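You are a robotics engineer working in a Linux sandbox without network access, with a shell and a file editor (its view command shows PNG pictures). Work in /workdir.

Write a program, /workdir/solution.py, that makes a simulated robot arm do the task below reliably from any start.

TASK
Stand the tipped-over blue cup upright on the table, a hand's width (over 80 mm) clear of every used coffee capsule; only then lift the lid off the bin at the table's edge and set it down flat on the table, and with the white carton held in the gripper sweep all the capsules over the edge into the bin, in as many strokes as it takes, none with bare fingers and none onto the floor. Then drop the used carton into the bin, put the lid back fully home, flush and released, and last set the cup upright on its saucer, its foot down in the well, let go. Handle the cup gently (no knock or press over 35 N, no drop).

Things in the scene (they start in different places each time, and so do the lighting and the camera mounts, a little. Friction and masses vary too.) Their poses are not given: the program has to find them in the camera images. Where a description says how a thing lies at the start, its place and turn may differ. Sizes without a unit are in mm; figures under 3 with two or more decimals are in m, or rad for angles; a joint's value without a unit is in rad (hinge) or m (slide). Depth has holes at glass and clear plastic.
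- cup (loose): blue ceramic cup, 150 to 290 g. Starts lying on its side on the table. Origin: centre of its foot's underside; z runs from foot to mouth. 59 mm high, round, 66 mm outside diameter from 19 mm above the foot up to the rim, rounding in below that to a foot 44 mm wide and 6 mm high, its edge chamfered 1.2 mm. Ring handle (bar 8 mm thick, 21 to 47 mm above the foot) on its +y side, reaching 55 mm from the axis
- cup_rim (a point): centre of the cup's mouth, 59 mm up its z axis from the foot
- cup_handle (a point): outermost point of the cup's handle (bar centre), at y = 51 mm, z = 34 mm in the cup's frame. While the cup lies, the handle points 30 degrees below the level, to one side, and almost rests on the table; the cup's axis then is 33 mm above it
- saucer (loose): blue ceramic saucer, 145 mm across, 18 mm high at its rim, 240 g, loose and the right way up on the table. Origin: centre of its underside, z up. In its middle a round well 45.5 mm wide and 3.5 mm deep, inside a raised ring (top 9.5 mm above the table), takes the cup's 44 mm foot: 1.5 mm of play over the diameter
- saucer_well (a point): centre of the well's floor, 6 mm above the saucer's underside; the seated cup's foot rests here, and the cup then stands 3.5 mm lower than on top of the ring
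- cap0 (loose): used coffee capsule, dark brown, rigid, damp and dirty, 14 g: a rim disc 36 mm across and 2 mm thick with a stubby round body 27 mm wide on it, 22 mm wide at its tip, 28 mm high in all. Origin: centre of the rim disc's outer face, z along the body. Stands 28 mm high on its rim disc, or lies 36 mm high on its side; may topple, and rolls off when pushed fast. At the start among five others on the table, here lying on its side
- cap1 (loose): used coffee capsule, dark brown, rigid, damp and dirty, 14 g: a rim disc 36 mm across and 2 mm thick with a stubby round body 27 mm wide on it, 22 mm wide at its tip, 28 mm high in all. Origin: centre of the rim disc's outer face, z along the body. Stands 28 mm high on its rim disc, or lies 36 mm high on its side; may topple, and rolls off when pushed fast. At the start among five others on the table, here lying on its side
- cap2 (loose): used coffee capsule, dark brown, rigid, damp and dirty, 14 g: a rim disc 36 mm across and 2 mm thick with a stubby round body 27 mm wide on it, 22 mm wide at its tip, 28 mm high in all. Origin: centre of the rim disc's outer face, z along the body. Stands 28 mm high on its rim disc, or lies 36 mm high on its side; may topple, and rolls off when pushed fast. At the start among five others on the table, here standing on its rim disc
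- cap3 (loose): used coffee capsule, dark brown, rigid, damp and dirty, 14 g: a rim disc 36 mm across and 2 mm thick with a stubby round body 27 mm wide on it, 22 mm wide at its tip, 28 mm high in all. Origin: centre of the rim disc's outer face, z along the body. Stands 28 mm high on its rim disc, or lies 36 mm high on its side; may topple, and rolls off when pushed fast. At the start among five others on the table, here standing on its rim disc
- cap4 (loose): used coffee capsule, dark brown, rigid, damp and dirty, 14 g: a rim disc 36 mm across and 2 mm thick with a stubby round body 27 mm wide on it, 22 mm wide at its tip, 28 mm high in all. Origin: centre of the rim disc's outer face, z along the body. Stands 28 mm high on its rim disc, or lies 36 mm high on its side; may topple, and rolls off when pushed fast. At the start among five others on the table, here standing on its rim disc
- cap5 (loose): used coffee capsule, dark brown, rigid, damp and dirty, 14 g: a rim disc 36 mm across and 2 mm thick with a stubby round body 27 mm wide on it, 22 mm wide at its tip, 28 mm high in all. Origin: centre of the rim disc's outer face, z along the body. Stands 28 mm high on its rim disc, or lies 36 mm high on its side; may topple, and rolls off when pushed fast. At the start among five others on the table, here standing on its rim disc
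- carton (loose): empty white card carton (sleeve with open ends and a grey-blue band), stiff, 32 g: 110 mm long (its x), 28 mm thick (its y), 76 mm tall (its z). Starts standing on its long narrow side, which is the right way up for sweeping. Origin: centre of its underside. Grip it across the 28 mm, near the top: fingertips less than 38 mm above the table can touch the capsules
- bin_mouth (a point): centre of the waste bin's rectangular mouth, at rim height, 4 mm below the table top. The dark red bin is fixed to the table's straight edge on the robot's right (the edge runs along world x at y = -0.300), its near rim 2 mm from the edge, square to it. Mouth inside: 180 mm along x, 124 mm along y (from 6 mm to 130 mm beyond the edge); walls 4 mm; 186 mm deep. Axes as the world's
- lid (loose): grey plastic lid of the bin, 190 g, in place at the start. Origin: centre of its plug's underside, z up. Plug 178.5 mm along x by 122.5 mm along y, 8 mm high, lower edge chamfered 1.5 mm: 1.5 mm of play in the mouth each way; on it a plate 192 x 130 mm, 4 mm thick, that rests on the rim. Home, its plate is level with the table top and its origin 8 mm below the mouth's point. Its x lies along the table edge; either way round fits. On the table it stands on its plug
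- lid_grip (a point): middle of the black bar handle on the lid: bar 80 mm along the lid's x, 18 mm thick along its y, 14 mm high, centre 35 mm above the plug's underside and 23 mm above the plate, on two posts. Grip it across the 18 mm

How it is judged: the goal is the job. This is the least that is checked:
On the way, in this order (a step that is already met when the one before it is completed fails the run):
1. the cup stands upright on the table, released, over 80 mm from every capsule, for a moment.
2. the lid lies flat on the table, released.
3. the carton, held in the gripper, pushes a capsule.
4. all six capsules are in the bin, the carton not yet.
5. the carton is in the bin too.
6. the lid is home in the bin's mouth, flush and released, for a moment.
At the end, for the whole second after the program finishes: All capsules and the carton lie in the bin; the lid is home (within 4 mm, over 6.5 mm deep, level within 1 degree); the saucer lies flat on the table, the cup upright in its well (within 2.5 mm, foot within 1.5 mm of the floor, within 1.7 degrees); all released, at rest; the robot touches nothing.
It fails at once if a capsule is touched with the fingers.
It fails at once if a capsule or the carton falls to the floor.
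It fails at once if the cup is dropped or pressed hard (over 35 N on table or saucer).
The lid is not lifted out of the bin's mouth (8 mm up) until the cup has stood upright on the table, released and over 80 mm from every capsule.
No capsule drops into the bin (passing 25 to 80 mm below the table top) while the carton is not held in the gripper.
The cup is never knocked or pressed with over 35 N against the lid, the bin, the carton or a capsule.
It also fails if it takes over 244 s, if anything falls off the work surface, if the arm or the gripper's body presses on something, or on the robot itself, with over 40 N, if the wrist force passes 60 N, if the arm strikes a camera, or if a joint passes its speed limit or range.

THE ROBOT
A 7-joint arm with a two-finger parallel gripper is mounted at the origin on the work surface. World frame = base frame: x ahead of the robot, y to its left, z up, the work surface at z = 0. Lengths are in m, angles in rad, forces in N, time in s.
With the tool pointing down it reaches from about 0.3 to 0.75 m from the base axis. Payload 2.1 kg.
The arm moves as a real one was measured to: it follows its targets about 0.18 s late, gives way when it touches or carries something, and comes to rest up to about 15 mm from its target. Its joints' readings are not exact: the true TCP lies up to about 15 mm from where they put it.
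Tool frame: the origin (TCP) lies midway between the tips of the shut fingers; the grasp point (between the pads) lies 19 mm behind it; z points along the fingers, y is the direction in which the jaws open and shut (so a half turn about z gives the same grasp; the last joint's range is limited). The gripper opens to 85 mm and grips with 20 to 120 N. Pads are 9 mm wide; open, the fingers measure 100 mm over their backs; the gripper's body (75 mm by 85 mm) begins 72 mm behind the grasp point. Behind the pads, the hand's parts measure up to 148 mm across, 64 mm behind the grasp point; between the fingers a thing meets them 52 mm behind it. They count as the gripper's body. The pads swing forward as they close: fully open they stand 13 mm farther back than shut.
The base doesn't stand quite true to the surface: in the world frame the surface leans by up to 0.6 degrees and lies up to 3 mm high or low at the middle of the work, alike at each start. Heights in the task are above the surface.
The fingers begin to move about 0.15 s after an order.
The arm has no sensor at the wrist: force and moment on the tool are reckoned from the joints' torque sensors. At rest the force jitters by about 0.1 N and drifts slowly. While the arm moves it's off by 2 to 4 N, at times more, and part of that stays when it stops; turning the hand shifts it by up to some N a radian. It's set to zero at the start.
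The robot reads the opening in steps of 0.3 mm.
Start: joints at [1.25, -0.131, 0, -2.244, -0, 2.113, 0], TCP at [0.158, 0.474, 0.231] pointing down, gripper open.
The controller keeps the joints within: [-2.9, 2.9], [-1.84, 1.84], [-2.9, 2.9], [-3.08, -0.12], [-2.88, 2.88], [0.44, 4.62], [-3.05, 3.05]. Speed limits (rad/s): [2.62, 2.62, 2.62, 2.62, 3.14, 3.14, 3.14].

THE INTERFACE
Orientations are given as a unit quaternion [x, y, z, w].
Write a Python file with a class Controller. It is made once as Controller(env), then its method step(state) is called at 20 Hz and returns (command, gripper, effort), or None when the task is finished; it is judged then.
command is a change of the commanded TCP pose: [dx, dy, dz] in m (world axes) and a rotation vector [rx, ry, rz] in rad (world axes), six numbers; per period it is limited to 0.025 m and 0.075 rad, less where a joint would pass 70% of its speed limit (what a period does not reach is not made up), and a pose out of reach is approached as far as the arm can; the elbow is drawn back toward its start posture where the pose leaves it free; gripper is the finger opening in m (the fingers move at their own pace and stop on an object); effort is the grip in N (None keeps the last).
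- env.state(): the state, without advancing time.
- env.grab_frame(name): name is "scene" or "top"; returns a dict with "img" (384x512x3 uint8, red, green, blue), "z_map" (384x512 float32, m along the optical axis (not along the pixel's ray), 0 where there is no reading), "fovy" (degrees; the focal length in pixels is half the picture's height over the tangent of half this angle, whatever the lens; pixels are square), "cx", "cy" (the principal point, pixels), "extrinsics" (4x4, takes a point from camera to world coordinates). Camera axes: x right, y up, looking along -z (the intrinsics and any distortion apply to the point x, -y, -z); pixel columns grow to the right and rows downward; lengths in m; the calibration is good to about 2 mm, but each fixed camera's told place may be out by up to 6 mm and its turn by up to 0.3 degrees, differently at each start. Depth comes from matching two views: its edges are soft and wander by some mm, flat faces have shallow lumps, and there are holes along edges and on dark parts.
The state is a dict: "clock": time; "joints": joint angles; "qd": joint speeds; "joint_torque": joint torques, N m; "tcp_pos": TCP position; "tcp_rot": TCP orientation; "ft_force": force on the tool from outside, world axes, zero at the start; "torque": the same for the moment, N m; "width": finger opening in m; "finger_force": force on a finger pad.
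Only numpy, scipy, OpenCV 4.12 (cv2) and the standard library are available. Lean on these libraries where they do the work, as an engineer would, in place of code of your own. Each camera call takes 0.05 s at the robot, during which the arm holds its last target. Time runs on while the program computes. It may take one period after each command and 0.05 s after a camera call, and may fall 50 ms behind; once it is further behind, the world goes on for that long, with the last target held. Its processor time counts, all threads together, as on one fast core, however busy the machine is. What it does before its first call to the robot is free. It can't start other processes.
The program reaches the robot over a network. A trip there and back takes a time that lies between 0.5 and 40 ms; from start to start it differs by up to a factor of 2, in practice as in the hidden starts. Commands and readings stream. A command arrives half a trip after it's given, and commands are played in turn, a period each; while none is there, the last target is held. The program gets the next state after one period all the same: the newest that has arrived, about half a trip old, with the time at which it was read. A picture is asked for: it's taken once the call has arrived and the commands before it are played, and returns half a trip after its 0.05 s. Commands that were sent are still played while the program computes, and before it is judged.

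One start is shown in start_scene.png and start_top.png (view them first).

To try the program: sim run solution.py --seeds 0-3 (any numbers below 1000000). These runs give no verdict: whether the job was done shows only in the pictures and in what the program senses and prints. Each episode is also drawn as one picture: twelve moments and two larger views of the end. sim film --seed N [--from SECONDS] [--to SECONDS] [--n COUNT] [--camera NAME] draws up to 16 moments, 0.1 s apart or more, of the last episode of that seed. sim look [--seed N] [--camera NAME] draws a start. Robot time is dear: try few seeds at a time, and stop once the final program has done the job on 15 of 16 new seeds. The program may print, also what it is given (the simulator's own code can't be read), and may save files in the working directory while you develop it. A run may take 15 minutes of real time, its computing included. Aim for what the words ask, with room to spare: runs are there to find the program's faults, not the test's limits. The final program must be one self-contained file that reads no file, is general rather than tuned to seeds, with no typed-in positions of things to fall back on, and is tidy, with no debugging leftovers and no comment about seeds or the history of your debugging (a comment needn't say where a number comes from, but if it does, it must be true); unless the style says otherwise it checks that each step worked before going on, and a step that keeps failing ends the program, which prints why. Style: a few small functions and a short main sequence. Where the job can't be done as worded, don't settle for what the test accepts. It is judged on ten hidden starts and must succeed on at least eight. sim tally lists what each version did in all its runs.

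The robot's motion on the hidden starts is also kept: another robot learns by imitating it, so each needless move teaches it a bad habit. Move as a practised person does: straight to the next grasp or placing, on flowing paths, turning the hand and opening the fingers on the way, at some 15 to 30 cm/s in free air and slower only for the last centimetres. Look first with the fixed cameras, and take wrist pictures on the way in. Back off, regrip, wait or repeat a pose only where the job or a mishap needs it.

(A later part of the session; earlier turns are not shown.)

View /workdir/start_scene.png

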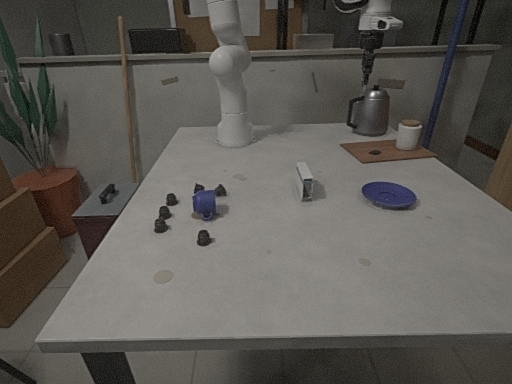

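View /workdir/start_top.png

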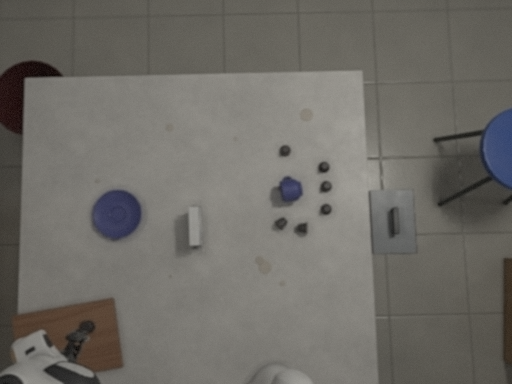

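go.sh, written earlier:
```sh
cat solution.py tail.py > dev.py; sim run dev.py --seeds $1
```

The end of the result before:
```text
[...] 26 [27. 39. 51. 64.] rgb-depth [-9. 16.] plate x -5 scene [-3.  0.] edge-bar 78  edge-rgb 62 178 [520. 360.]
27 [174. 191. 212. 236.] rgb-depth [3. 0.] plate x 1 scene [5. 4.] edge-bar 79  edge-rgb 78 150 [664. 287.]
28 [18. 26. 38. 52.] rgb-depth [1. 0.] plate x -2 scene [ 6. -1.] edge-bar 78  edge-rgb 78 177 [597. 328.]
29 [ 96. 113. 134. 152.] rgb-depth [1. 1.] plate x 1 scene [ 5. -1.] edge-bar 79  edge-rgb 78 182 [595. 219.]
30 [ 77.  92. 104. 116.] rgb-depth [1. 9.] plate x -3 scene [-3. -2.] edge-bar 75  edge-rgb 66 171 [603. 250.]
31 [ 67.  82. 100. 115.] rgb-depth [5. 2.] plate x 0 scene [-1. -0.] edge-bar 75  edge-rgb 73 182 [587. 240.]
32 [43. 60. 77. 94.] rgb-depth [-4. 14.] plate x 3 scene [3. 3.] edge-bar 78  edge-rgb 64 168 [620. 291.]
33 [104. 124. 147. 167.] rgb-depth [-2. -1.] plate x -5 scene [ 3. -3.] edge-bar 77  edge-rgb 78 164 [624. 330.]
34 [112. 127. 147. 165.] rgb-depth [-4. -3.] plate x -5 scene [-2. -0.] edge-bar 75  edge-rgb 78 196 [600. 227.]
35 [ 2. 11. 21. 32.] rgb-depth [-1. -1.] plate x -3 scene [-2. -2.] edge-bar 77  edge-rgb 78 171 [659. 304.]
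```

```bash
cd /workdir; cat -n solution.py
```

```bash
cd /workdir; cat t15.py; cat go.sh; cat tail.py; cat clr.py; ls
```

```text
     1	"""Stand the cup up, sweep the capsules into the bin, close the bin, put the cup on its saucer.
     2	
     3	Positions are in the levelled top camera's frame, with the table top at z = 0.
     4	The job is a generator that yields once per control period.
     5	"""
     6	from collections import deque
     7	from types import SimpleNamespace
     8	
     9	import cv2
    10	import numpy as np
    11	from scipy.ndimage import convolve1d, map_coordinates
    12	from scipy.optimize import least_squares
    13	from scipy.spatial import cKDTree
    14	from scipy.spatial.transform import Rotation as Rot, Slerp
    15	
    16	DT = 0.05
    17	UP = np.array([0.0, 0.0, 1.0])
    18	EDGE_Y = -0.300                     # the table edge that carries the bin
    19	MOUTH_FROM_EDGE, MOUTH_HALF = 0.068, 0.090          # the bin's mouth: its middle, half its length
    20	FAST, NEAR, SWEEP, CREEP = 0.28, 0.10, 0.075, 0.02  # m/s
    21	TURN = 0.9                          # rad/s
    22	OPEN, AJAR = 0.085, 0.056           # finger openings
    23	CARRY = 0.10                        # lift that clears everything on the table
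    24	PRESS = 4.0                         # N, when setting a thing down
    25	CUP_EFFORT = 30                     # N
    26	CUP_GRIP = 0.038                    # height of the pads above the cup's foot
    27	CARTON_GRIP = 0.054                 # height of the fingertips above the carton's underside
    28	CARTON_GAP = 0.007                  # height of its underside while sweeping
    29	# Servo gains and trim limit, for position and for turn
    30	GAIN_P, GAIN_I, GAIN_D, TRIM_LIMIT = np.repeat([(0.45, 0.35), (4.5, 3), (0.6, 0), (0.02, 0.06)], 3, axis=1)
    31	
    32	
    33	class Failure(Exception):
    34	    """A step cannot be done."""
    35	
    36	
    37	# ---------------------------------------------------------------- shapes (convex parts, given in mm)
    38	
    39	def lathe(*profile):
    40	    """Points of a round part, from (radius, z) pairs."""
    41	    a = np.linspace(0, 2 * np.pi, 32, endpoint=False)
    42	    return np.vstack([np.c_[r * np.cos(a), r * np.sin(a), z + 0 * a] for r, z in profile]) / 1000
    43	
    44	
    45	def slab(half_x, *outline):
    46	    """Points of a flat part, from its (y, z) outline."""
    47	    return np.array([(x, y, z) for x in (-half_x, half_x) for y, z in outline]) / 1000
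    48	
    49	
    50	SAUCER = [lathe((72.5, 18), (72.5, 15), (40, 0))]
    51	CUP = [lathe((21, 0), (22, 6)), lathe((22, 6), (28, 11), (33, 19), (33, 59)),
    52	       slab(4, (30, 19), (46, 19), (55, 28), (55, 40), (46, 49), (30, 49))]
    53	CUP_MOUTH = [lathe((31, 59))]
    54	BAR = [slab(40, (-9, -7), (9, -7), (9, 7), (-9, 7))]
    55	LID_PLATE = (np.linspace(-0.096, 0.096, 5)[:, None] + 1j * np.linspace(-0.065, 0.065, 4)).ravel()
    56	FINGER = [slab(10, (59, -126), (70, -126), (70, -77), (59, -77)),
    57	          slab(11, (11, -112), (21, -122), (54, -80), (46, -72)),
    58	          slab(7, (30, -121), (30, -132), (66, -132), (66, -121)),
    59	          slab(6, (44, -78), (56, -78), (53, -41), (44, -41)),
    60	          slab(4.5, (42.5, -13), (48, -13), (50, -50), (42.5, -50))]
    61	OPEN_HAND = [lathe((35, -143), (35, -185)), slab(9, (-35, -145), (35, -145), (34, -94), (-34, -94)),
    62	             *FINGER, *(part * [1, -1, 1] for part in FINGER)]
    63	
    64	
    65	def place(parts, pos, rot=Rot.identity()):
    66	    return [rot.apply(part) + pos for part in parts]
    67	
    68	
    69	def lying(yaw, side):
    70	    """Turn of a lying cup whose mouth faces `yaw`, its handle to the right (+1) or left (-1)."""
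    71	    return Rot.from_euler("zyz", [-np.pi / 2 - side * np.pi / 3, np.pi / 2, yaw])
    72	
    73	
    74	def hand(yaw, lean=0.0, roll=0.0):
    75	    """Tool turn: pointing down, leaning towards the direction `yaw`, jaws across that direction."""
    76	    return Rot.from_euler("yxz", [lean, np.pi + roll, yaw])
    77	
    78	
    79	def spot(point):
    80	    """A point's place on the table as the complex number x + iy."""
    81	    return complex(point[0], point[1])
    82	
    83	
    84	def flat(z):
    85	    """Complex numbers x + iy as points on the table."""
    86	    return np.stack([np.real(z), np.imag(z), 0 * np.real(z)], -1)
    87	
    88	
    89	# ---------------------------------------------------------------- seeing
    90	
    91	class Camera:
    92	    """A fixed camera, levelled on the table, and its latest picture."""
    93	
    94	    def __init__(self, env, name):
    95	        self.env, self.name = env, name
    96	        frame = self.look(3)
    97	        self.pose = np.array(frame["extrinsics"], float)
    98	        self.centre = np.array([frame["cx"], frame["cy"]])
    99	        self.focal = len(self.depth) / 2 / np.tan(np.radians(frame["fovy"]) / 2)
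   100	        self.level()
   101	        self.white = np.median(self.img[abs(self.cloud()[..., 2]) < 0.003], 0)
   102	        self.first_grey = self.grey()
   103	
   104	    def look(self, count=1):
   105	        frames = [self.env.grab_frame(self.name) for _ in range(count)]
   106	        depths = np.array([f["z_map"] for f in frames])
   107	        self.img = np.mean([f["img"] for f in frames], 0, dtype=np.float32)
   108	        self.depth = depths.sum(0) / np.maximum((depths > 0).sum(0), 1).astype(np.float32)
   109	        return frames[0]
   110	
   111	    def level(self):
   112	        p = self.cloud()[::3, ::3].reshape(-1, 3)
   113	        p = p[(abs(p[:, 2]) < 0.03) & (p[:, 1] > EDGE_Y + 0.02) & (p[:, 0] > 0.2) & (np.hypot(*p.T[:2]) < 0.9)]
   114	        for _ in range(4):
   115	            mid, normal = p.mean(0), np.linalg.eigh(np.cov(p.T))[1][:, 0]
   116	            off = (p - mid) @ normal
   117	            p = p[abs(off) < 2.2 * off.std()]
   118	        turn = Rot.align_vectors([UP], [normal * np.sign(normal[2])])[0].as_matrix()
   119	        self.pose[:3] = turn @ self.pose[:3]
   120	        self.pose[:3, 3] += mid * [1, 1, 0] - turn @ mid
   121	
   122	    def project(self, p):
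   123	        q = (p - self.pose[:3, 3]) @ self.pose[:3, :3]
   124	        return self.centre + self.focal * q[..., :2] / q[..., 2:] * [-1, 1]
   125	
   126	    def ray(self, uv):
   127	        return ((uv - self.centre) / self.focal * [1, -1]) @ self.pose[:3, :2].T - self.pose[:3, 2]
   128	
   129	    def at_height(self, uv, z):
   130	        d = self.ray(uv)
   131	        return self.pose[:3, 3] + d * (z - self.pose[2, 3]) / d[..., 2:]
   132	
   133	    def cloud(self):
   134	        """A point per pixel; pixels without a reading land on the camera itself."""
   135	        v, u = np.indices(self.depth.shape)
   136	        return self.pose[:3, 3] + self.ray(np.dstack([u, v])) * self.depth[..., None]
   137	
   138	    def grey(self):
   139	        """Brightness, the table's being 1."""
   140	        return self.img @ (1 / (3 * self.white))
   141	
   142	    def blueness(self):
   143	        return self.img @ (np.float32([-0.5, -0.5, 1]) / self.white)
   144	
   145	    def china(self):
   146	        """+1 on the dark blue ceramic, -1 elsewhere."""
   147	        return np.clip(np.minimum((self.blueness() - 0.04) / 0.02, (0.72 - self.grey()) / 0.1), -1, 1)
   148	
   149	    def edges(self):
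   150	        """Positive just inside the outline of a dark thing, negative just outside."""
   151	        return cv2.Laplacian(cv2.GaussianBlur(np.sqrt(self.grey()), (0, 0), 0.8), -1)
   152	
   153	
   154	def coverage(cam, cue, parts, reach):
   155	    """Sum of `cue` under the parts' silhouette, for each shift of up to `reach` pixels."""
   156	    outlines = [cam.project(part) for part in parts]
   157	    low = np.floor(np.vstack(outlines).min(0)).astype(int) - 2
   158	    w, h = np.ceil(np.vstack(outlines).max(0)).astype(int) + 3 - low
   159	    fine = np.zeros((4 * h, 4 * w), np.uint8)
   160	    for uv in outlines:
   161	        cv2.fillConvexPoly(fine, cv2.convexHull(np.rint((uv - low) * 64 + 24).astype(np.int32)), 255, shift=4)
   162	    shape = cv2.resize(fine, (w, h), interpolation=cv2.INTER_AREA) / np.float32(255)
   163	    window = cv2.getRectSubPix(cue, (w + 2 * reach, h + 2 * reach), (low[0] + (w - 1) / 2, low[1] + (h - 1) / 2))
   164	    return cv2.matchTemplate(window, shape, cv2.TM_CCORR)
   165	
   166	
   167	def slide(cam, cue, parts, pos, rot=Rot.identity(), reaches=(4, 2, 2)):
   168	    """Slide a shape level over the table until it fits the picture; returns its place and score."""
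   169	    for reach in reaches:
   170	        score = coverage(cam, cue, place(parts, pos, rot), reach)
   171	        i, j = np.add(cv2.minMaxLoc(score[1:-1, 1:-1])[3], 1)
   172	        a, b, c = np.array([score[j, i - 1:i + 2], score[j - 1:j + 2, i]]).T
   173	        between = np.clip((a - c) / (2 * np.minimum(a - 2 * b + c, -1e-6)), -1, 1)
   174	        pos = cam.at_height(cam.project(pos) + [i, j] + between - reach, pos[2])
   175	    return pos, float(score[j, i])
   176	
   177	
   178	def centre_of_rim(cam, pos, radius, height):
   179	    """Centre of a dark round thing: a circle through the steepest point on each spoke, shadows outvoted."""
   180	    spokes = flat(np.exp(1j * np.radians(range(0, 360, 5))))
   181	    outward = np.linspace(-0.006, 0.006, 61)
   182	    shade = np.sqrt(cv2.GaussianBlur(cam.grey(), (0, 0), 0.7))
   183	    for _ in range(2):
   184	        uv = cam.project(pos + height * UP + spokes[:, None] * (radius + outward)[:, None])
   185	        slope = np.gradient(map_coordinates(shade, [uv[..., 1], uv[..., 0]], order=2), axis=1)
   186	        found, weight = outward[slope.argmax(1)], np.clip(slope.max(1) / np.median(slope.max(1)), 0, 1)
   187	        fit = least_squares(lambda xy: weight * (spokes[:, :2] @ xy - found) / 0.0007, [0, 0], loss="cauchy")
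   188	        pos = pos + [*fit.x, 0]
   189	    return pos
   190	
   191	
   192	def blobs(cam, points, mask, least):
   193	    """Point sets of the mask's patches, largest first."""
   194	    count, labels, stats, _ = cv2.connectedComponentsWithStats(mask.astype(np.uint8))
   195	    found = [points[(labels == k) & (cam.depth > 0)] for k in range(1, count) if stats[k, 4] >= least]
   196	    return sorted(found, key=len, reverse=True)
   197	
   198	
   199	def in_reach(points):
   200	    return (points[..., 0] > 0.25) & (np.hypot(points[..., 0], points[..., 1]) < 0.85)
   201	
   202	
   203	def find_china(top, points):
   204	    """The saucer's place, and roughly the middle of the cup."""
   205	    found = blobs(top, points, (top.blueness() > 0.12) & in_reach(points) & (points[..., 1] > EDGE_Y), 150)
   206	    if len(found) < 2:
   207	        raise Failure("the cup and the saucer are not both in view")
   208	    saucer, cup = (np.median(p, 0) * [1, 1, 0] for p in found[:2])
   209	    return slide(top, top.edges(), SAUCER, saucer)[0], cup + 0.033 * UP
   210	
   211	
   212	def find_lying_cup(top, scene, guess):
   213	    """Grip point, mouth direction and handle side. Also brings the two cameras to agree on the cup."""
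   214	    cams, parts = (top, scene), place(CUP, -0.03 * UP)
   215	
   216	    def best(cues, starts, turns, reaches):
   217	        fits = {t: [slide(c, q, parts, p, lying(*t), reaches) for c, q, p in zip(cams, cues, starts)] for t in turns}
   218	        turn = max(fits, key=lambda t: fits[t][0][1] + fits[t][1][1])
   219	        return turn, [fit[0] for fit in fits[turn]]
   220	
   221	    turns = [(yaw, side) for yaw in np.radians(range(-180, 180, 20)) for side in (1, -1)]
   222	    (yaw, side), seen = best([c.china() + 10 * c.edges() for c in cams], [guess, guess], turns, (7,))
   223	    turns = [(yaw + step, side) for step in np.radians(range(-18, 19, 2))]
   224	    (yaw, side), seen = best([c.edges() for c in cams], seen, turns, (2, 2))
   225	    scene.pose[:3, 3] += seen[0] - seen[1]
   226	    return seen[0] + lying(yaw, side).apply((CUP_GRIP - 0.03) * UP), yaw, side
   227	
   228	
   229	def find_lid_bar(top, points):
   230	    """Middle of the bar of the lid in its home."""
   231	    out = EDGE_Y - points[..., 1]
   232	    bar = points[(abs(out - MOUTH_FROM_EDGE) < 0.03) & (abs(points[..., 2] - 0.028) < 0.015)]
   233	    if len(bar) < 20:
   234	        raise Failure("the lid's handle is not in view")
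   235	    return slide(top, top.edges(), BAR, np.r_[np.median(bar, 0)[:2], 0.023])[0]
   236	
   237	
   238	def find_carton(top, points):
   239	    """Middle of the standing carton's underside and the direction of its length."""
   240	    tall = (abs(points[..., 2] - 0.07) < 0.025) & in_reach(points) & (top.grey() > 0.5) & (top.blueness() < 0.12)
   241	    for p in blobs(top, points, tall, 120):
   242	        spread, axes = np.linalg.eigh(np.cov(p[:, :2].T))
   243	        if 0.024 < np.sqrt(spread[1]) < 0.042:
   244	            return p.mean(0) * [1, 1, 0], np.arctan(axes[1, 1] / axes[0, 1])
   245	    raise Failure("the carton is not in view")
   246	
   247	
   248	def find_capsules(cam, edge, *others):
   249	    """Capsules as complex numbers: peaks of dark points at their height, outside (place, half size) boxes."""
   250	    p = cam.cloud()
   251	    p = p[(abs(p[..., 2] - 0.028) < 0.014) & (cam.grey() < 0.62) & in_reach(p) & (p[..., 1] > edge - 0.015)]
   252	    for centre, half in others:
   253	        p = p[(abs(p[:, :2] - centre[:2]) > half).any(1)]
   254	    found = []
   255	    while len(p):
   256	        tree = cKDTree(p[:, :2])
   257	        mid = p[tree.query_ball_point(p[:, :2], 0.013, return_length=True).argmax()]
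   258	        for _ in range(3):
   259	            near = tree.query_ball_point(mid[:2], 0.017)
   260	            mid = p[near].mean(0)
   261	        if len(near) < 12:
   262	            break
   263	        view = mid - cam.pose[:3, 3]
   264	        found.append(spot(mid + 0.003 * view / np.linalg.norm(view)))
   265	        p = np.delete(p, tree.query_ball_point(mid[:2], 0.024), 0)
   266	    return np.array(found)
   267	
   268	
   269	def find_hand(top, scene, pos, rot):
   270	    """True TCP: the top camera gives its line of sight, the scene camera its height on that line."""
   271	    above, ahead = (np.clip((0.62 - c.grey() / np.maximum(c.first_grey, 0.1)) / 0.2, -1, 1) * (c.first_grey > 0.55)
   272	                    + 5 * c.edges() for c in (top, scene))
   273	    for _ in range(2):
   274	        pos, score = slide(top, above, OPEN_HAND, pos, rot, (10, 2))
   275	        line = np.array([top.at_height(top.project(pos), z) for z in pos[2] + np.linspace(-0.025, 0.025, 101)])
   276	        shifts = (scene.project(line) - scene.project(pos) + 14).T[::-1]
   277	        scores = map_coordinates(coverage(scene, ahead, place(OPEN_HAND, pos, rot), 14), shifts)
   278	        pos = line[scores.argmax()]
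   279	    if min(score, scores.max()) < 150:
   280	        raise Failure("the cameras do not see the hand")
   281	    return pos
< truncated lines 282-433 >
...or - (1.6 * (1 - calm) + self.give) * self.trim)
   434	        self.trim = np.clip(self.trim, -TRIM_LIMIT, TRIM_LIMIT)
   435	        pos, rot = shifted(self.goal, self.trim + GAIN_P * error + GAIN_D * change)
   436	        step = difference((pos - self.offset, rot), self.sent)
   437	        step /= max(1, np.linalg.norm(step[:3]) / 0.024, np.linalg.norm(step[3:]) / 0.072)
   438	        self.sent = shifted(self.sent, step)
   439	        return step, self.opening, self.effort
   440	
   441	    def move(self, *legs):
   442	        """Pass smoothly through legs of (position, turn, speed), rounding the corners."""
   443	        poses, times = [self.goal] + [leg[:2] for leg in legs], [0.0]
   444	        for a, b, leg in zip(poses, poses[1:], legs):
   445	            way, turn = np.linalg.norm(difference(b, a).reshape(2, 3), axis=1)
   446	            times.append(times[-1] + max(way / leg[2], turn / TURN, 1e-3))
   447	        t = np.clip(np.arange(-4 * DT, times[-1] + 7 * DT, DT), 0, times[-1])
   448	        pos = np.transpose([np.interp(t, times, axis) for axis in np.transpose([p for p, _ in poses])])
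   449	        quat = Slerp(times, Rot.concatenate([r for _, r in poses]))(t).as_quat()
   450	        quat[1:] *= np.cumprod(np.sign((quat[1:] * quat[:-1]).sum(1)))[:, None]
   451	        for row in convolve1d(np.c_[pos, quat], np.hanning(15) / 7, axis=0, mode="nearest"):
   452	            self.goal = row[:3], Rot.from_quat(row[3:])
   453	            yield
   454	            if np.linalg.norm(self.state["ft_force"]) > 25:
   455	                raise Failure("the hand ran into something")
   456	
   457	    def settle(self, within):
   458	        """Wait, for 1.5 s at most, until the hand rests near its goal."""
   459	        for _ in range(30):
   460	            before = self.pose[0]
   461	            yield
   462	            if np.linalg.norm(self.goal[0] - self.pose[0]) < within and np.linalg.norm(self.pose[0] - before) < 0.0006:
   463	                return
   464	
   465	    def grip(self, width, effort):
   466	        """Close softly on a thing, giving way to it; tells whether it has the expected width."""
   467	        self.effort, self.trimmed, met = effort, np.zeros(6), self.pose[0]
   468	        for opening in np.arange(width + 0.009, width - 0.015, -0.003):
   469	            self.opening = opening
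   470	            if self.state["width"] > width + 0.006:
   471	                met = self.pose[0]  # where the hand was before it could drag the thing
   472	            yield
   473	        self.opening = 0.0
   474	        for _ in range(4):
   475	            yield
   476	        self.rest()
   477	        jaws = self.pose[1].apply([0, 1, 0])
   478	        self.grasped = met + jaws * (jaws @ (self.pose[0] - met))  # TCP place that matches the thing as it lay
   479	        return self.holds(width)
   480	
   481	    def holds(self, width):
   482	        return abs(self.state["width"] - width) < 0.005
   483	
   484	    def release(self, opening):
   485	        """Stop pressing and open; returns the pose in which the thing was left."""
   486	        self.rest()
   487	        self.opening, self.trim[2], held, left = opening, 0.0, self.state["width"], self.pose
   488	        for _ in range(20):
   489	            if self.state["width"] < held + 0.001:
   490	                left = self.pose
   491	            elif self.state["width"] > min(held + 0.015, opening - 0.002):
   492	                break
   493	            yield
   494	        return left
   495	
   496	    def touch(self, legs):
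   497	        """Follow the legs, then creep down until the load rests; returns the force reading of free air."""
   498	        (pos, rot, _), forces = legs[-1], deque(maxlen=20)
   499	        for _ in self.move(*legs, (pos - 0.045 * UP, rot, CREEP)):
   500	            height = self.pose[0][2]
   501	            yield
   502	            forces.append(self.state["ft_force"][2])
   503	            if np.linalg.norm((self.goal[0] - pos)[:2]) < 0.001 and self.goal[0][2] < pos[2] - 0.005:
   504	                free, lag = np.median(forces), -self.error[2]
   505	                stalled = lag > 0.001 and height - self.pose[0][2] < 0.5 * CREEP * DT
   506	                if stalled and (lag > 0.008 or min(forces[-1], forces[-2]) > free + 0.6 * PRESS):
   507	                    return free
   508	        raise Failure("nothing is there to set the load on")
   509	
   510	    def seat(self, pos, rot, depth, lift):
   511	        """Carry the load over and set it into a recess, feeling round in a spiral if it stops on the brim."""
   512	        free = yield from self.touch(self.over(pos + (depth + 0.019) * UP, rot, pos[2] + lift))
   513	        centre, angle = self.pose[0], 0.0
   514	        self.trimmed[2], self.give = 0, 2.5
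   515	        while self.pose[0][2] > pos[2] + 0.0016:
   516	            radius = 0.0028 + 0.00035 * angle
   517	            if radius > 0.010:
   518	                self.rest()
   519	                return False
   520	            angle += min(0.0007 / radius, 0.2)
   521	            sink = np.clip(0.0002 * (free + PRESS - self.state["ft_force"][2]), -0.001, 0.001)
   522	            self.goal = np.r_[centre[:2], self.goal[0][2] - sink] + flat(radius * np.exp(1j * angle)), rot
   523	            yield
   524	        return True
   525	
   526	    def back(self, distance):
   527	        """A leg that draws the fingers straight back."""
   528	        pos, rot = self.goal
   529	        return pos - rot.apply(distance * UP), rot, 0.18
   530	
   531	    def over(self, pos, rot, height):
   532	        """Legs that rise to `height`, cross over and come down to a pose."""
   533	        here, turn = self.goal
   534	        lift = min(here[2] + 0.025, height)
   535	        return [(np.r_[here[:2], lift], turn, NEAR), (np.r_[here[:2], max(height, here[2])], turn, FAST),
   536	                (np.r_[pos[:2], height], rot, FAST), (np.r_[pos[:2], min(pos[2] + 0.025, height)], rot, 0.18),
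   537	                (pos, rot, 0.055)]
   538	
   539	
   540	# ---------------------------------------------------------------- the job
   541	
   542	def insist(what, step, *args):
   543	    """Try a step up to three times."""
   544	    for _ in range(3):
   545	        if (yield from step(*args)):
   546	            return
   547	        print("Did not manage to", what)
   548	    raise Failure("could not " + what)
   549	
   550	
   551	def pick(arm, legs, opening, width, effort):
   552	    """Follow the legs to a grasp and close; on a miss, open and back off."""
   553	    start = arm.pose[0]
   554	    for _ in arm.move(*legs):
   555	        if np.linalg.norm(arm.pose[0] - start) > 0.07:  # clear of what was last let go
   556	            arm.opening = opening
   557	        yield
   558	    yield from arm.settle(0.0025)
   559	    if (yield from arm.grip(width, effort)):
   560	        return True
   561	    yield from arm.release(opening)
   562	    yield from arm.move(arm.back(0.05))
   563	    return False
   564	
   565	
   566	def pick_from_above(arm, pos, rot, width, height):
   567	    """Draw back from the last thing, cross over at `height` and grip the next."""
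   568	    away, turn, _ = back = arm.back(0.05)
   569	    legs = [back, (np.r_[(away + 0.1 * (pos - away))[:2], height], turn, FAST),
   570	            (np.r_[pos[:2], height], rot, FAST), (pos + 0.025 * UP, rot, 0.18), (pos, rot, 0.07)]
   571	    return pick(arm, legs, AJAR, width, 45)
   572	
   573	
   574	def pick_lying_cup(arm, w):
   575	    """Come in at 45 degrees over the mouth, so that a quarter turn stands the cup up."""
   576	    rot = hand(w.cup_yaw, -np.pi / 4, -0.17 * w.cup_side) * w.flip  # rolled a little off the handle
   577	    along = rot.apply(UP)
   578	    pos = w.cup + 0.021 * along
   579	    yield from arm.move((pos - 0.13 * along + 0.02 * UP, rot, FAST), (pos - 0.075 * along, rot, 0.18))
   580	    yield from arm.settle(0.006)
   581	    w.top.look()
   582	    arm.state = w.top.env.state()
   583	    w.scene.look()
   584	    arm.offset = arm.offset + find_hand(w.top, w.scene, *arm.pose) - arm.pose[0]
   585	    arm.rest()
   586	    if (yield from pick(arm, [(pos - 0.045 * along, rot, NEAR), (pos, rot, 0.07)], OPEN, 0.066, CUP_EFFORT)):
   587	        return True
   588	    yield from arm.move((arm.goal[0] + 0.1 * UP - 0.1 * along, rot, FAST))
   589	    w.top.look(2)
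   590	    w.scene.look(2)
   591	    w.cup, w.cup_yaw, w.cup_side = find_lying_cup(w.top, w.scene, w.cup)
   592	    return False
   593	
   594	
   595	def stand_cup(arm, w):
   596	    pos, rot = arm.pose
   597	    upright = hand(w.heading, np.pi / 4) * w.flip
   598	    down = w.cup_spot + CUP_GRIP * UP + (upright * rot.inv()).apply(pos - w.cup)
   599	    yield from arm.touch(arm.over(down + 0.016 * UP, upright, down[2] + CARRY + 0.015))
   600	    if not arm.holds(0.066) or abs(arm.pose[0][2] - down[2]) > 0.012:
   601	        raise Failure("the cup did not come to stand on the table")
   602	    w.cup_grasp = yield from arm.release(OPEN)
   603	
   604	
   605	def check_cup(w):
   606	    """See that the cup stands clear of the capsules, and measure it and the saucer exactly."""
   607	    w.top.look(2)
   608	    rough, covered = slide(w.top, w.top.china(), CUP_MOUTH, w.cup_spot, reaches=(12, 2))
   609	    u, v = np.rint(w.top.project(rough + 0.059 * UP)).astype(int)
   610	    hollow = np.median(w.top.cloud()[v - 3:v + 4, u - 3:u + 4, 2]) < 0.052
   611	    if covered < 200 or not hollow or abs(w.capsules - spot(rough)).min() < 0.14:
   612	        raise Failure("the cup does not stand where it was put")
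   613	    w.cup = centre_of_rim(w.top, rough, 0.0295, 0.059)
   614	    w.saucer = centre_of_rim(w.top, w.saucer, 0.0718, 0.017)
   615	
   616	
   617	def lay_lid_down(arm, w):
   618	    w.lid_home = arm.grasped, arm.pose[1]
   619	    w.skew = (arm.grasped - w.bar) * [0, 1, 0]  # the bar has shown how far off the upright hand is
   620	    down = w.lid_spot + w.skew + (arm.grasped[2] + 0.012) * UP
   621	    yield from arm.touch(arm.over(down + 0.014 * UP, w.lid_home[1], down[2] + CARRY))
   622	    if not arm.holds(0.018) or abs(arm.pose[0][2] - down[2]) > 0.012:
   623	        raise Failure("the lid did not come to lie flat on the table")
   624	    w.lid_grasp = yield from arm.release(AJAR)
   625	
   626	
   627	def sweep(arm, w):
   628	    """Stroke after stroke, looking after each, until the table is clear."""
   629	    height = arm.pose[0][2] + CARTON_GAP
   630	    keep_off = np.r_[spot(w.lid_spot) + LID_PLATE, spot(w.cup) + 0.5 * LID_PLATE]
   631	    capsules = w.capsules
   632	    for _ in range(12):
   633	        middle, heading = plan_stroke(capsules, w.gate, keep_off)
   634	        stroke = [(flat(m) + w.skew + height * UP, hand(np.angle(1j * h)), SWEEP) for m, h in zip(middle, heading)]
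   635	        yield from arm.move(*arm.over(*stroke[0][:2], height + 0.07), *stroke[1:])
   636	        yield from arm.settle(0.01)
   637	        if not arm.holds(0.028):
   638	            raise Failure("the carton slipped out of the fingers")
   639	        w.scene.look()
   640	        capsules = find_capsules(w.scene, w.gate.imag, (w.lid_spot, (0.105, 0.075)), (w.cup, 0.09), (w.saucer, 0.1))
   641	        if not len(capsules):
   642	            return
   643	    raise Failure("capsules are still on the table after twelve strokes")
   644	
   645	
   646	def drop_carton(arm, w):
   647	    above = np.r_[w.lid_home[0][:2], arm.goal[0][2]]
   648	    yield from arm.move((above, hand(0), 0.15), (above - 0.04 * UP, hand(0), 0.15))
   649	    yield from arm.release(AJAR)
   650	
   651	
   652	def check_bin(w):
   653	    w.top.look()
   654	    p = w.top.cloud() - w.bar * [1, 1, 0]
   655	    if (abs(p) < [0.07, 0.045, 0.03]).all(-1).sum() > 60:
   656	        raise Failure("something sticks out of the bin")
   657	
   658	
   659	def put_lid_home(arm, w):
   660	    """Bring the lid back to the very pose it was lifted from."""
   661	    regripped = (arm.grasped - w.lid_grasp[0]) * [1, 0, 1]  # across the bar the jaws centre it
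   662	    home = w.lid_home[0] + regripped
   663	    yield from insist("seat the lid", arm.seat, home, w.lid_home[1], 0.008, CARRY)
   664	    yield from arm.release(AJAR)
   665	
   666	
   667	def pick_standing_cup(arm, w):
   668	    """Take the cup just as it was left."""
   669	    (pos, rot), back = w.cup_grasp, arm.back(0.05)
   670	    along = rot.apply(UP)
   671	    legs = [back, (back[0] + 0.05 * UP, back[1], FAST), (pos - 0.11 * along + 0.02 * UP, rot, FAST),
   672	            (pos - 0.05 * along, rot, 0.15), (pos, rot, 0.07)]
   673	    return pick(arm, legs, OPEN, 0.066, CUP_EFFORT)
   674	
   675	
   676	def put_cup_on_saucer(arm, w):
   677	    pos, rot = w.cup_grasp
   678	    jaws, regripped = rot.apply([0, 1, 0]), arm.grasped - pos
   679	    well = pos + regripped - jaws * (jaws @ regripped) + w.saucer - w.cup + 0.006 * UP
   680	    yield from insist("seat the cup", arm.seat, well, rot, 0.0035, 0.045)
   681	    yield from arm.release(OPEN)
   682	    yield from arm.move(arm.back(0.09))
   683	    yield from arm.settle(0.01)
   684	
   685	
   686	def check_saucer(w):
   687	    w.scene.look()
   688	    if (abs(w.scene.cloud() - w.saucer - 0.05 * UP) < [0.045, 0.045, 0.02]).all(-1).sum() < 80:
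   689	        raise Failure("the cup is not on the saucer")
   690	
   691	
   692	def job(env, arm):
   693	    w = survey(env)
   694	    yield from insist("grip the lying cup", pick_lying_cup, arm, w)
   695	    yield from stand_cup(arm, w)
   696	    yield from insist("grip the lid", pick_from_above, arm, w.bar - 0.012 * UP, hand(0), 0.018, 0.12)
   697	    check_cup(w)
   698	    yield from lay_lid_down(arm, w)
   699	    carton = w.carton + w.skew + CARTON_GRIP * UP
   700	    yield from insist("grip the carton", pick_from_above, arm, carton, hand(w.carton_yaw), 0.028, 0.11)
   701	    yield from sweep(arm, w)
   702	    yield from drop_carton(arm, w)
   703	    yield from insist("grip the lid again", pick_from_above, arm, *w.lid_grasp, 0.018, 0.08)
   704	    check_bin(w)
   705	    yield from put_lid_home(arm, w)
   706	    check_cup(w)
   707	    yield from insist("grip the standing cup", pick_standing_cup, arm, w)
   708	    yield from put_cup_on_saucer(arm, w)
   709	    check_saucer(w)
   710	
   711	
   712	class Controller:
   713	    def __init__(self, env):
   714	        self.arm = Arm(env.state())
   715	        self.job = job(env, self.arm)
   716	
   717	    def step(self, state):
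   718	        self.arm.state = state
   719	        try:
   720	            next(self.job)
   721	        except StopIteration:
   722	            print("Done")
   723	            return None
   724	        except Failure as why:
   725	            print("Stopped:", why)
   726	            return None
   727	        return self.arm.command()
```

```text
from solution import *
import pickle
np.set_printoptions(precision=0,suppress=True,linewidth=200)
class Env:
    def __init__(s,d): s.d=d;s.i=0
    def grab_frame(s,n): s.i+=1; return s.d[n][s.i%3]
rng=np.random.default_rng(0)
def fill(parts,n=1500):
    o=[]
    for p in parts:
        i=rng.integers(len(p),size=(n,2));a=rng.random((n,1));o+=[p,p[i[:,0]]*a+p[i[:,1]]*(1-a)]
    return np.vstack(o)
H=fill(OPEN_HAND+[slab(19,(-55,-72),(55,-72),(30,-125),(-30,-125)),slab(14,(-74,-77),(74,-77),(74,-130),(-74,-130)),np.vstack([lathe((38,-143),(38,-190)),slab(19,(-42,-91),(42,-91))])])
def box(P,c,yaw,half): q=Rot.from_euler('z',-yaw).apply(P-c);e=abs(q)-half;return (np.linalg.norm(np.maximum(e,0),axis=1)+np.minimum(e.max(1),0)).min()
for i in range(36):
    w=survey(Env(pickle.load(open(f'data/s{i}.pkl','rb'))));o=[]
    for lean in(45,38,30,22):
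        r=hand(w.cup_yaw,-np.radians(lean),-.17);o.append(box(r.apply(H)+w.cup+.021*r.apply(UP),w.carton,w.carton_yaw,[.055,.014,.076]))
    P=w.top.cloud();out=EDGE_Y-P[...,1]
    m=(abs(out-.068)<.04)&(abs(P[...,2]-.028)<.015);b=P[m].mean(0)
    pl=P[(out>.03)&(out<.16)&(abs(P[...,2])<.045)&(abs(P[...,0]-b[0])<.13)]
    Q=w.scene.cloud();o2=EDGE_Y-Q[...,1];b2=Q[(abs(o2-.068)<.04)&(abs(Q[...,2]-.028)<.012)&(abs(Q[...,0]-b[0])<.08)].mean(0)
    tb=P[(abs(P[...,2])<.012)&(P[...,0]>.15)&(P[...,0]<.85)&(abs(P[...,0]-b[0])>.13)&(abs(out)<.05)];ey=2*tb[:,1].mean()+.25
    print(i,np.array(o)*1e3,'rgb-depth',(w.bar-b)[:2]*1e3,'plate x',round((pl[:,0].mean()-b[0])*1e3),'scene',(b2-b)[:2]*1e3,'edge-bar %.0f  edge-rgb %.0f'%((ey-b[1])*1e3,(ey-w.bar[1])*1e3),m.sum(),w.cup_spot[:2]*1e3)
cat solution.py tail.py > dev.py; sim run dev.py --seeds $1


import pickle, time
_Base = Controller; DEVGRAB=True
class _Env:
    def __init__(s, env): s.env=env; s.frames=[]
    def state(s): return s.env.state()
    def grab_frame(s, n):
        f=s.env.grab_frame(n); s.frames.append((n,s.env.state(),f)); return f
_plan=plan_stroke; _plans=[]
def plan_stroke(c,g,k):
    r=_plan(c,g,k); _plans.append((c,r)); return r
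class Controller(_Base):
    def __init__(s, env):
        s.e=_Env(env); super().__init__(s.e); s.log=[]; s.last=None; s.keep={}; s.got=set(); s.mid=[]
    def step(s, st):
        try: out=super().step(st)
        except Exception:
            import traceback; print(traceback.format_exc()); out=None
        g=s.job; names=[]
        while g is not None and g.gi_frame is not None:
            names.append(g.gi_code.co_name)
            if names[-1]=='job' and 'w' in g.gi_frame.f_locals: s.w=g.gi_frame.f_locals['w']
            if names[-1]=='seat': s.keep[names[1]]=g.gi_frame.f_locals['pos'][2]
            g=g.gi_yieldfrom
        name='/'.join(n for n in names[1:] if n!='insist'); a=s.arm
        s.log.append(dict(st=st,name=name,pos=a.pose[0],goal=a.goal[0],err=difference(a.pose,a.expected),trim=a.trim.copy(),off=a.offset))
        if DEVGRAB and name=='sweep/move' and a.goal[0][2]<.075 and a.speed[1]<-.02:
            y=a.pose[0][1]-s.w.gate.imag;k=len(_plans)
            if y<.055 and k not in s.got:
                s.got.add(k);f=s.e.env.grab_frame('scene');s.mid.append(('scene',st,f))
        if out is None:
            w={k:v for k,v in vars(s.w).items() if k not in('top','scene')} if hasattr(s,'w') else {}
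            cams={k:{q:getattr(getattr(s.w,k),q) for q in('pose','white','centre','focal')} for k in('top','scene')} if w else {}
            for n in('top','scene'): s.e.grab_frame(n)
            tag='%d'%(time.time()*1000%1e9)
            pickle.dump(dict(mid=s.mid,log=s.log,frames=s.e.frames,w=w,plans=_plans,keep=s.keep,cams=cams),open('runs/%s.pkl'%tag,'wb'))
            print('tag',tag,'strokes',[len(p[0]) for p in _plans],'off',np.round(a.offset*1e3,1))
            for k,h in s.keep.items():
                L=[l for l in s.log if l['name'].startswith(k+'/seat')]; T=[l for l in L if l['name'].endswith('touch')]
                print(k,'touch %.1f end %.1f search %.2fs'%((T[-1]['pos'][2]-h)*1e3,(L[-1]['pos'][2]-h)*1e3,(len(L)-len(T))*.05),'xyerr',np.round(T[-1]['err'][:2]*1e3,1),'moved',np.round((L[-1]['pos']-T[-1]['pos'])[:2]*1e3,1))
        return out
from rep import *
import sys
rng=np.random.default_rng(0)
def fill(parts,n=300):
    o=[]
    for p in parts:
        i=rng.integers(len(p),size=(n,2));a=rng.random((n,1));o+=[p,p[i[:,0]]*a+p[i[:,1]]*(1-a)]
    return np.vstack(o)
H=fill(OPEN_HAND+[slab(19,(-74,-83),(74,-83),(74,-125),(-74,-125))],200)
def cyl(P,c,r,h): return np.hypot(np.maximum(abs(P[:,0]+1j*P[:,1]-c)-r,0),np.maximum(P[:,2]-h,0)).min()
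def box(P,c,yaw,half): q=Rot.from_euler('z',-yaw).apply(P-c);return np.linalg.norm(np.maximum(abs(q)-half,0),axis=1).min()
CART=fill([slab(55,(-14,-22),(14,-22),(14,54),(-14,54))],1500)
for tag in sys.argv[1:]:
    d=load(tag);w=d['w'];off=d['log'][-1]['off'];m={};ph=0;last='';k=-1
    def upd(k,v): m[k]=min(m.get(k,9),v)
    big={}
    for j,l in enumerate(d['log']):
        n=l['name'];r=Rot.from_quat(l['st']['tcp_rot']);p=l['st']['tcp_pos']+off;P=r.apply(H)+p
        if n.startswith('sweep'): ph=2
        elif n.startswith('lay_lid') : ph=1
        if n=='sweep/move' and last!=n: k+=1
        if ph<2: upd('hand-cap',min(cyl(P,c,.018,.036) for c in w['capsules']))
        if ph<1: upd('hand-carton',box(P,w['carton'],w['carton_yaw'],[.055,.014,.076]));upd('hand-table',P[:,2].min() if p[1]>-.28 else 1);upd('hand-saucer',cyl(P,complex(*w['saucer'][:2]),.0725,.018))
        if n.startswith('stand_cup'): upd('cup-carton',box((p-.021*r.apply(UP))[None],w['carton'],w['carton_yaw'],[.055,.014,.076])-.05)
        if n.startswith('lay_lid/') or n.startswith('lay_lid_down'): upd('lid-carton',box(fill([slab(96,(-65,-23),(65,-23))])+p,w['carton'],w['carton_yaw'],[.055,.014,.076]));upd('lid-cap',min(cyl(fill([slab(96,(-65,-23),(65,-23))])+p,c,.018,.036) for c in w['capsules']))
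        if ph>=1 and not n.startswith(('put_cup','move','settle')) and l['st']['width']<.06: upd('hand-cup',cyl(P,complex(*w['cup'][:2]),.04,.059))
        if n=='sweep/move':
            upd('sweepz',p[2])
            if p[2]>.072: upd('carton-cap',min(cyl(r.apply(CART)+p,c,.018,.036) for c in d['plans'][k][0]))
        if j>6:
            F=np.linalg.norm(l['st']['ft_force']-np.median([x['st']['ft_force'] for x in d['log'][max(j-25,0):j]],0))
            if F>7: big[n]=max(big.get(n,0),round(F))
        last=n
    print(tag,{k:round(v*1e3) for k,v in m.items()},big)
P.npy
an.py
an1.py
an2.py
bin.py
clr.py
data
dev.py
exp1.py
fin.py
go.sh
lidp.py
loop.py
m_scene.png
m_top.png
mid.py
model.py
opt.py
per.py
pics
probe.py
rep.py
runs
solution.py
start_scene.png
start_top.png
strokes.py
t1.py
t10.py
t11.py
t12.py
t13.py
t14.py
t15.py
t2.py
t3.py
t4.py
t5.py
t6.py
t7.py
t8.py
t9.py
tail.py
tail0.py
v.png
v1.png
v2.png
viz.py
viz2.py
```

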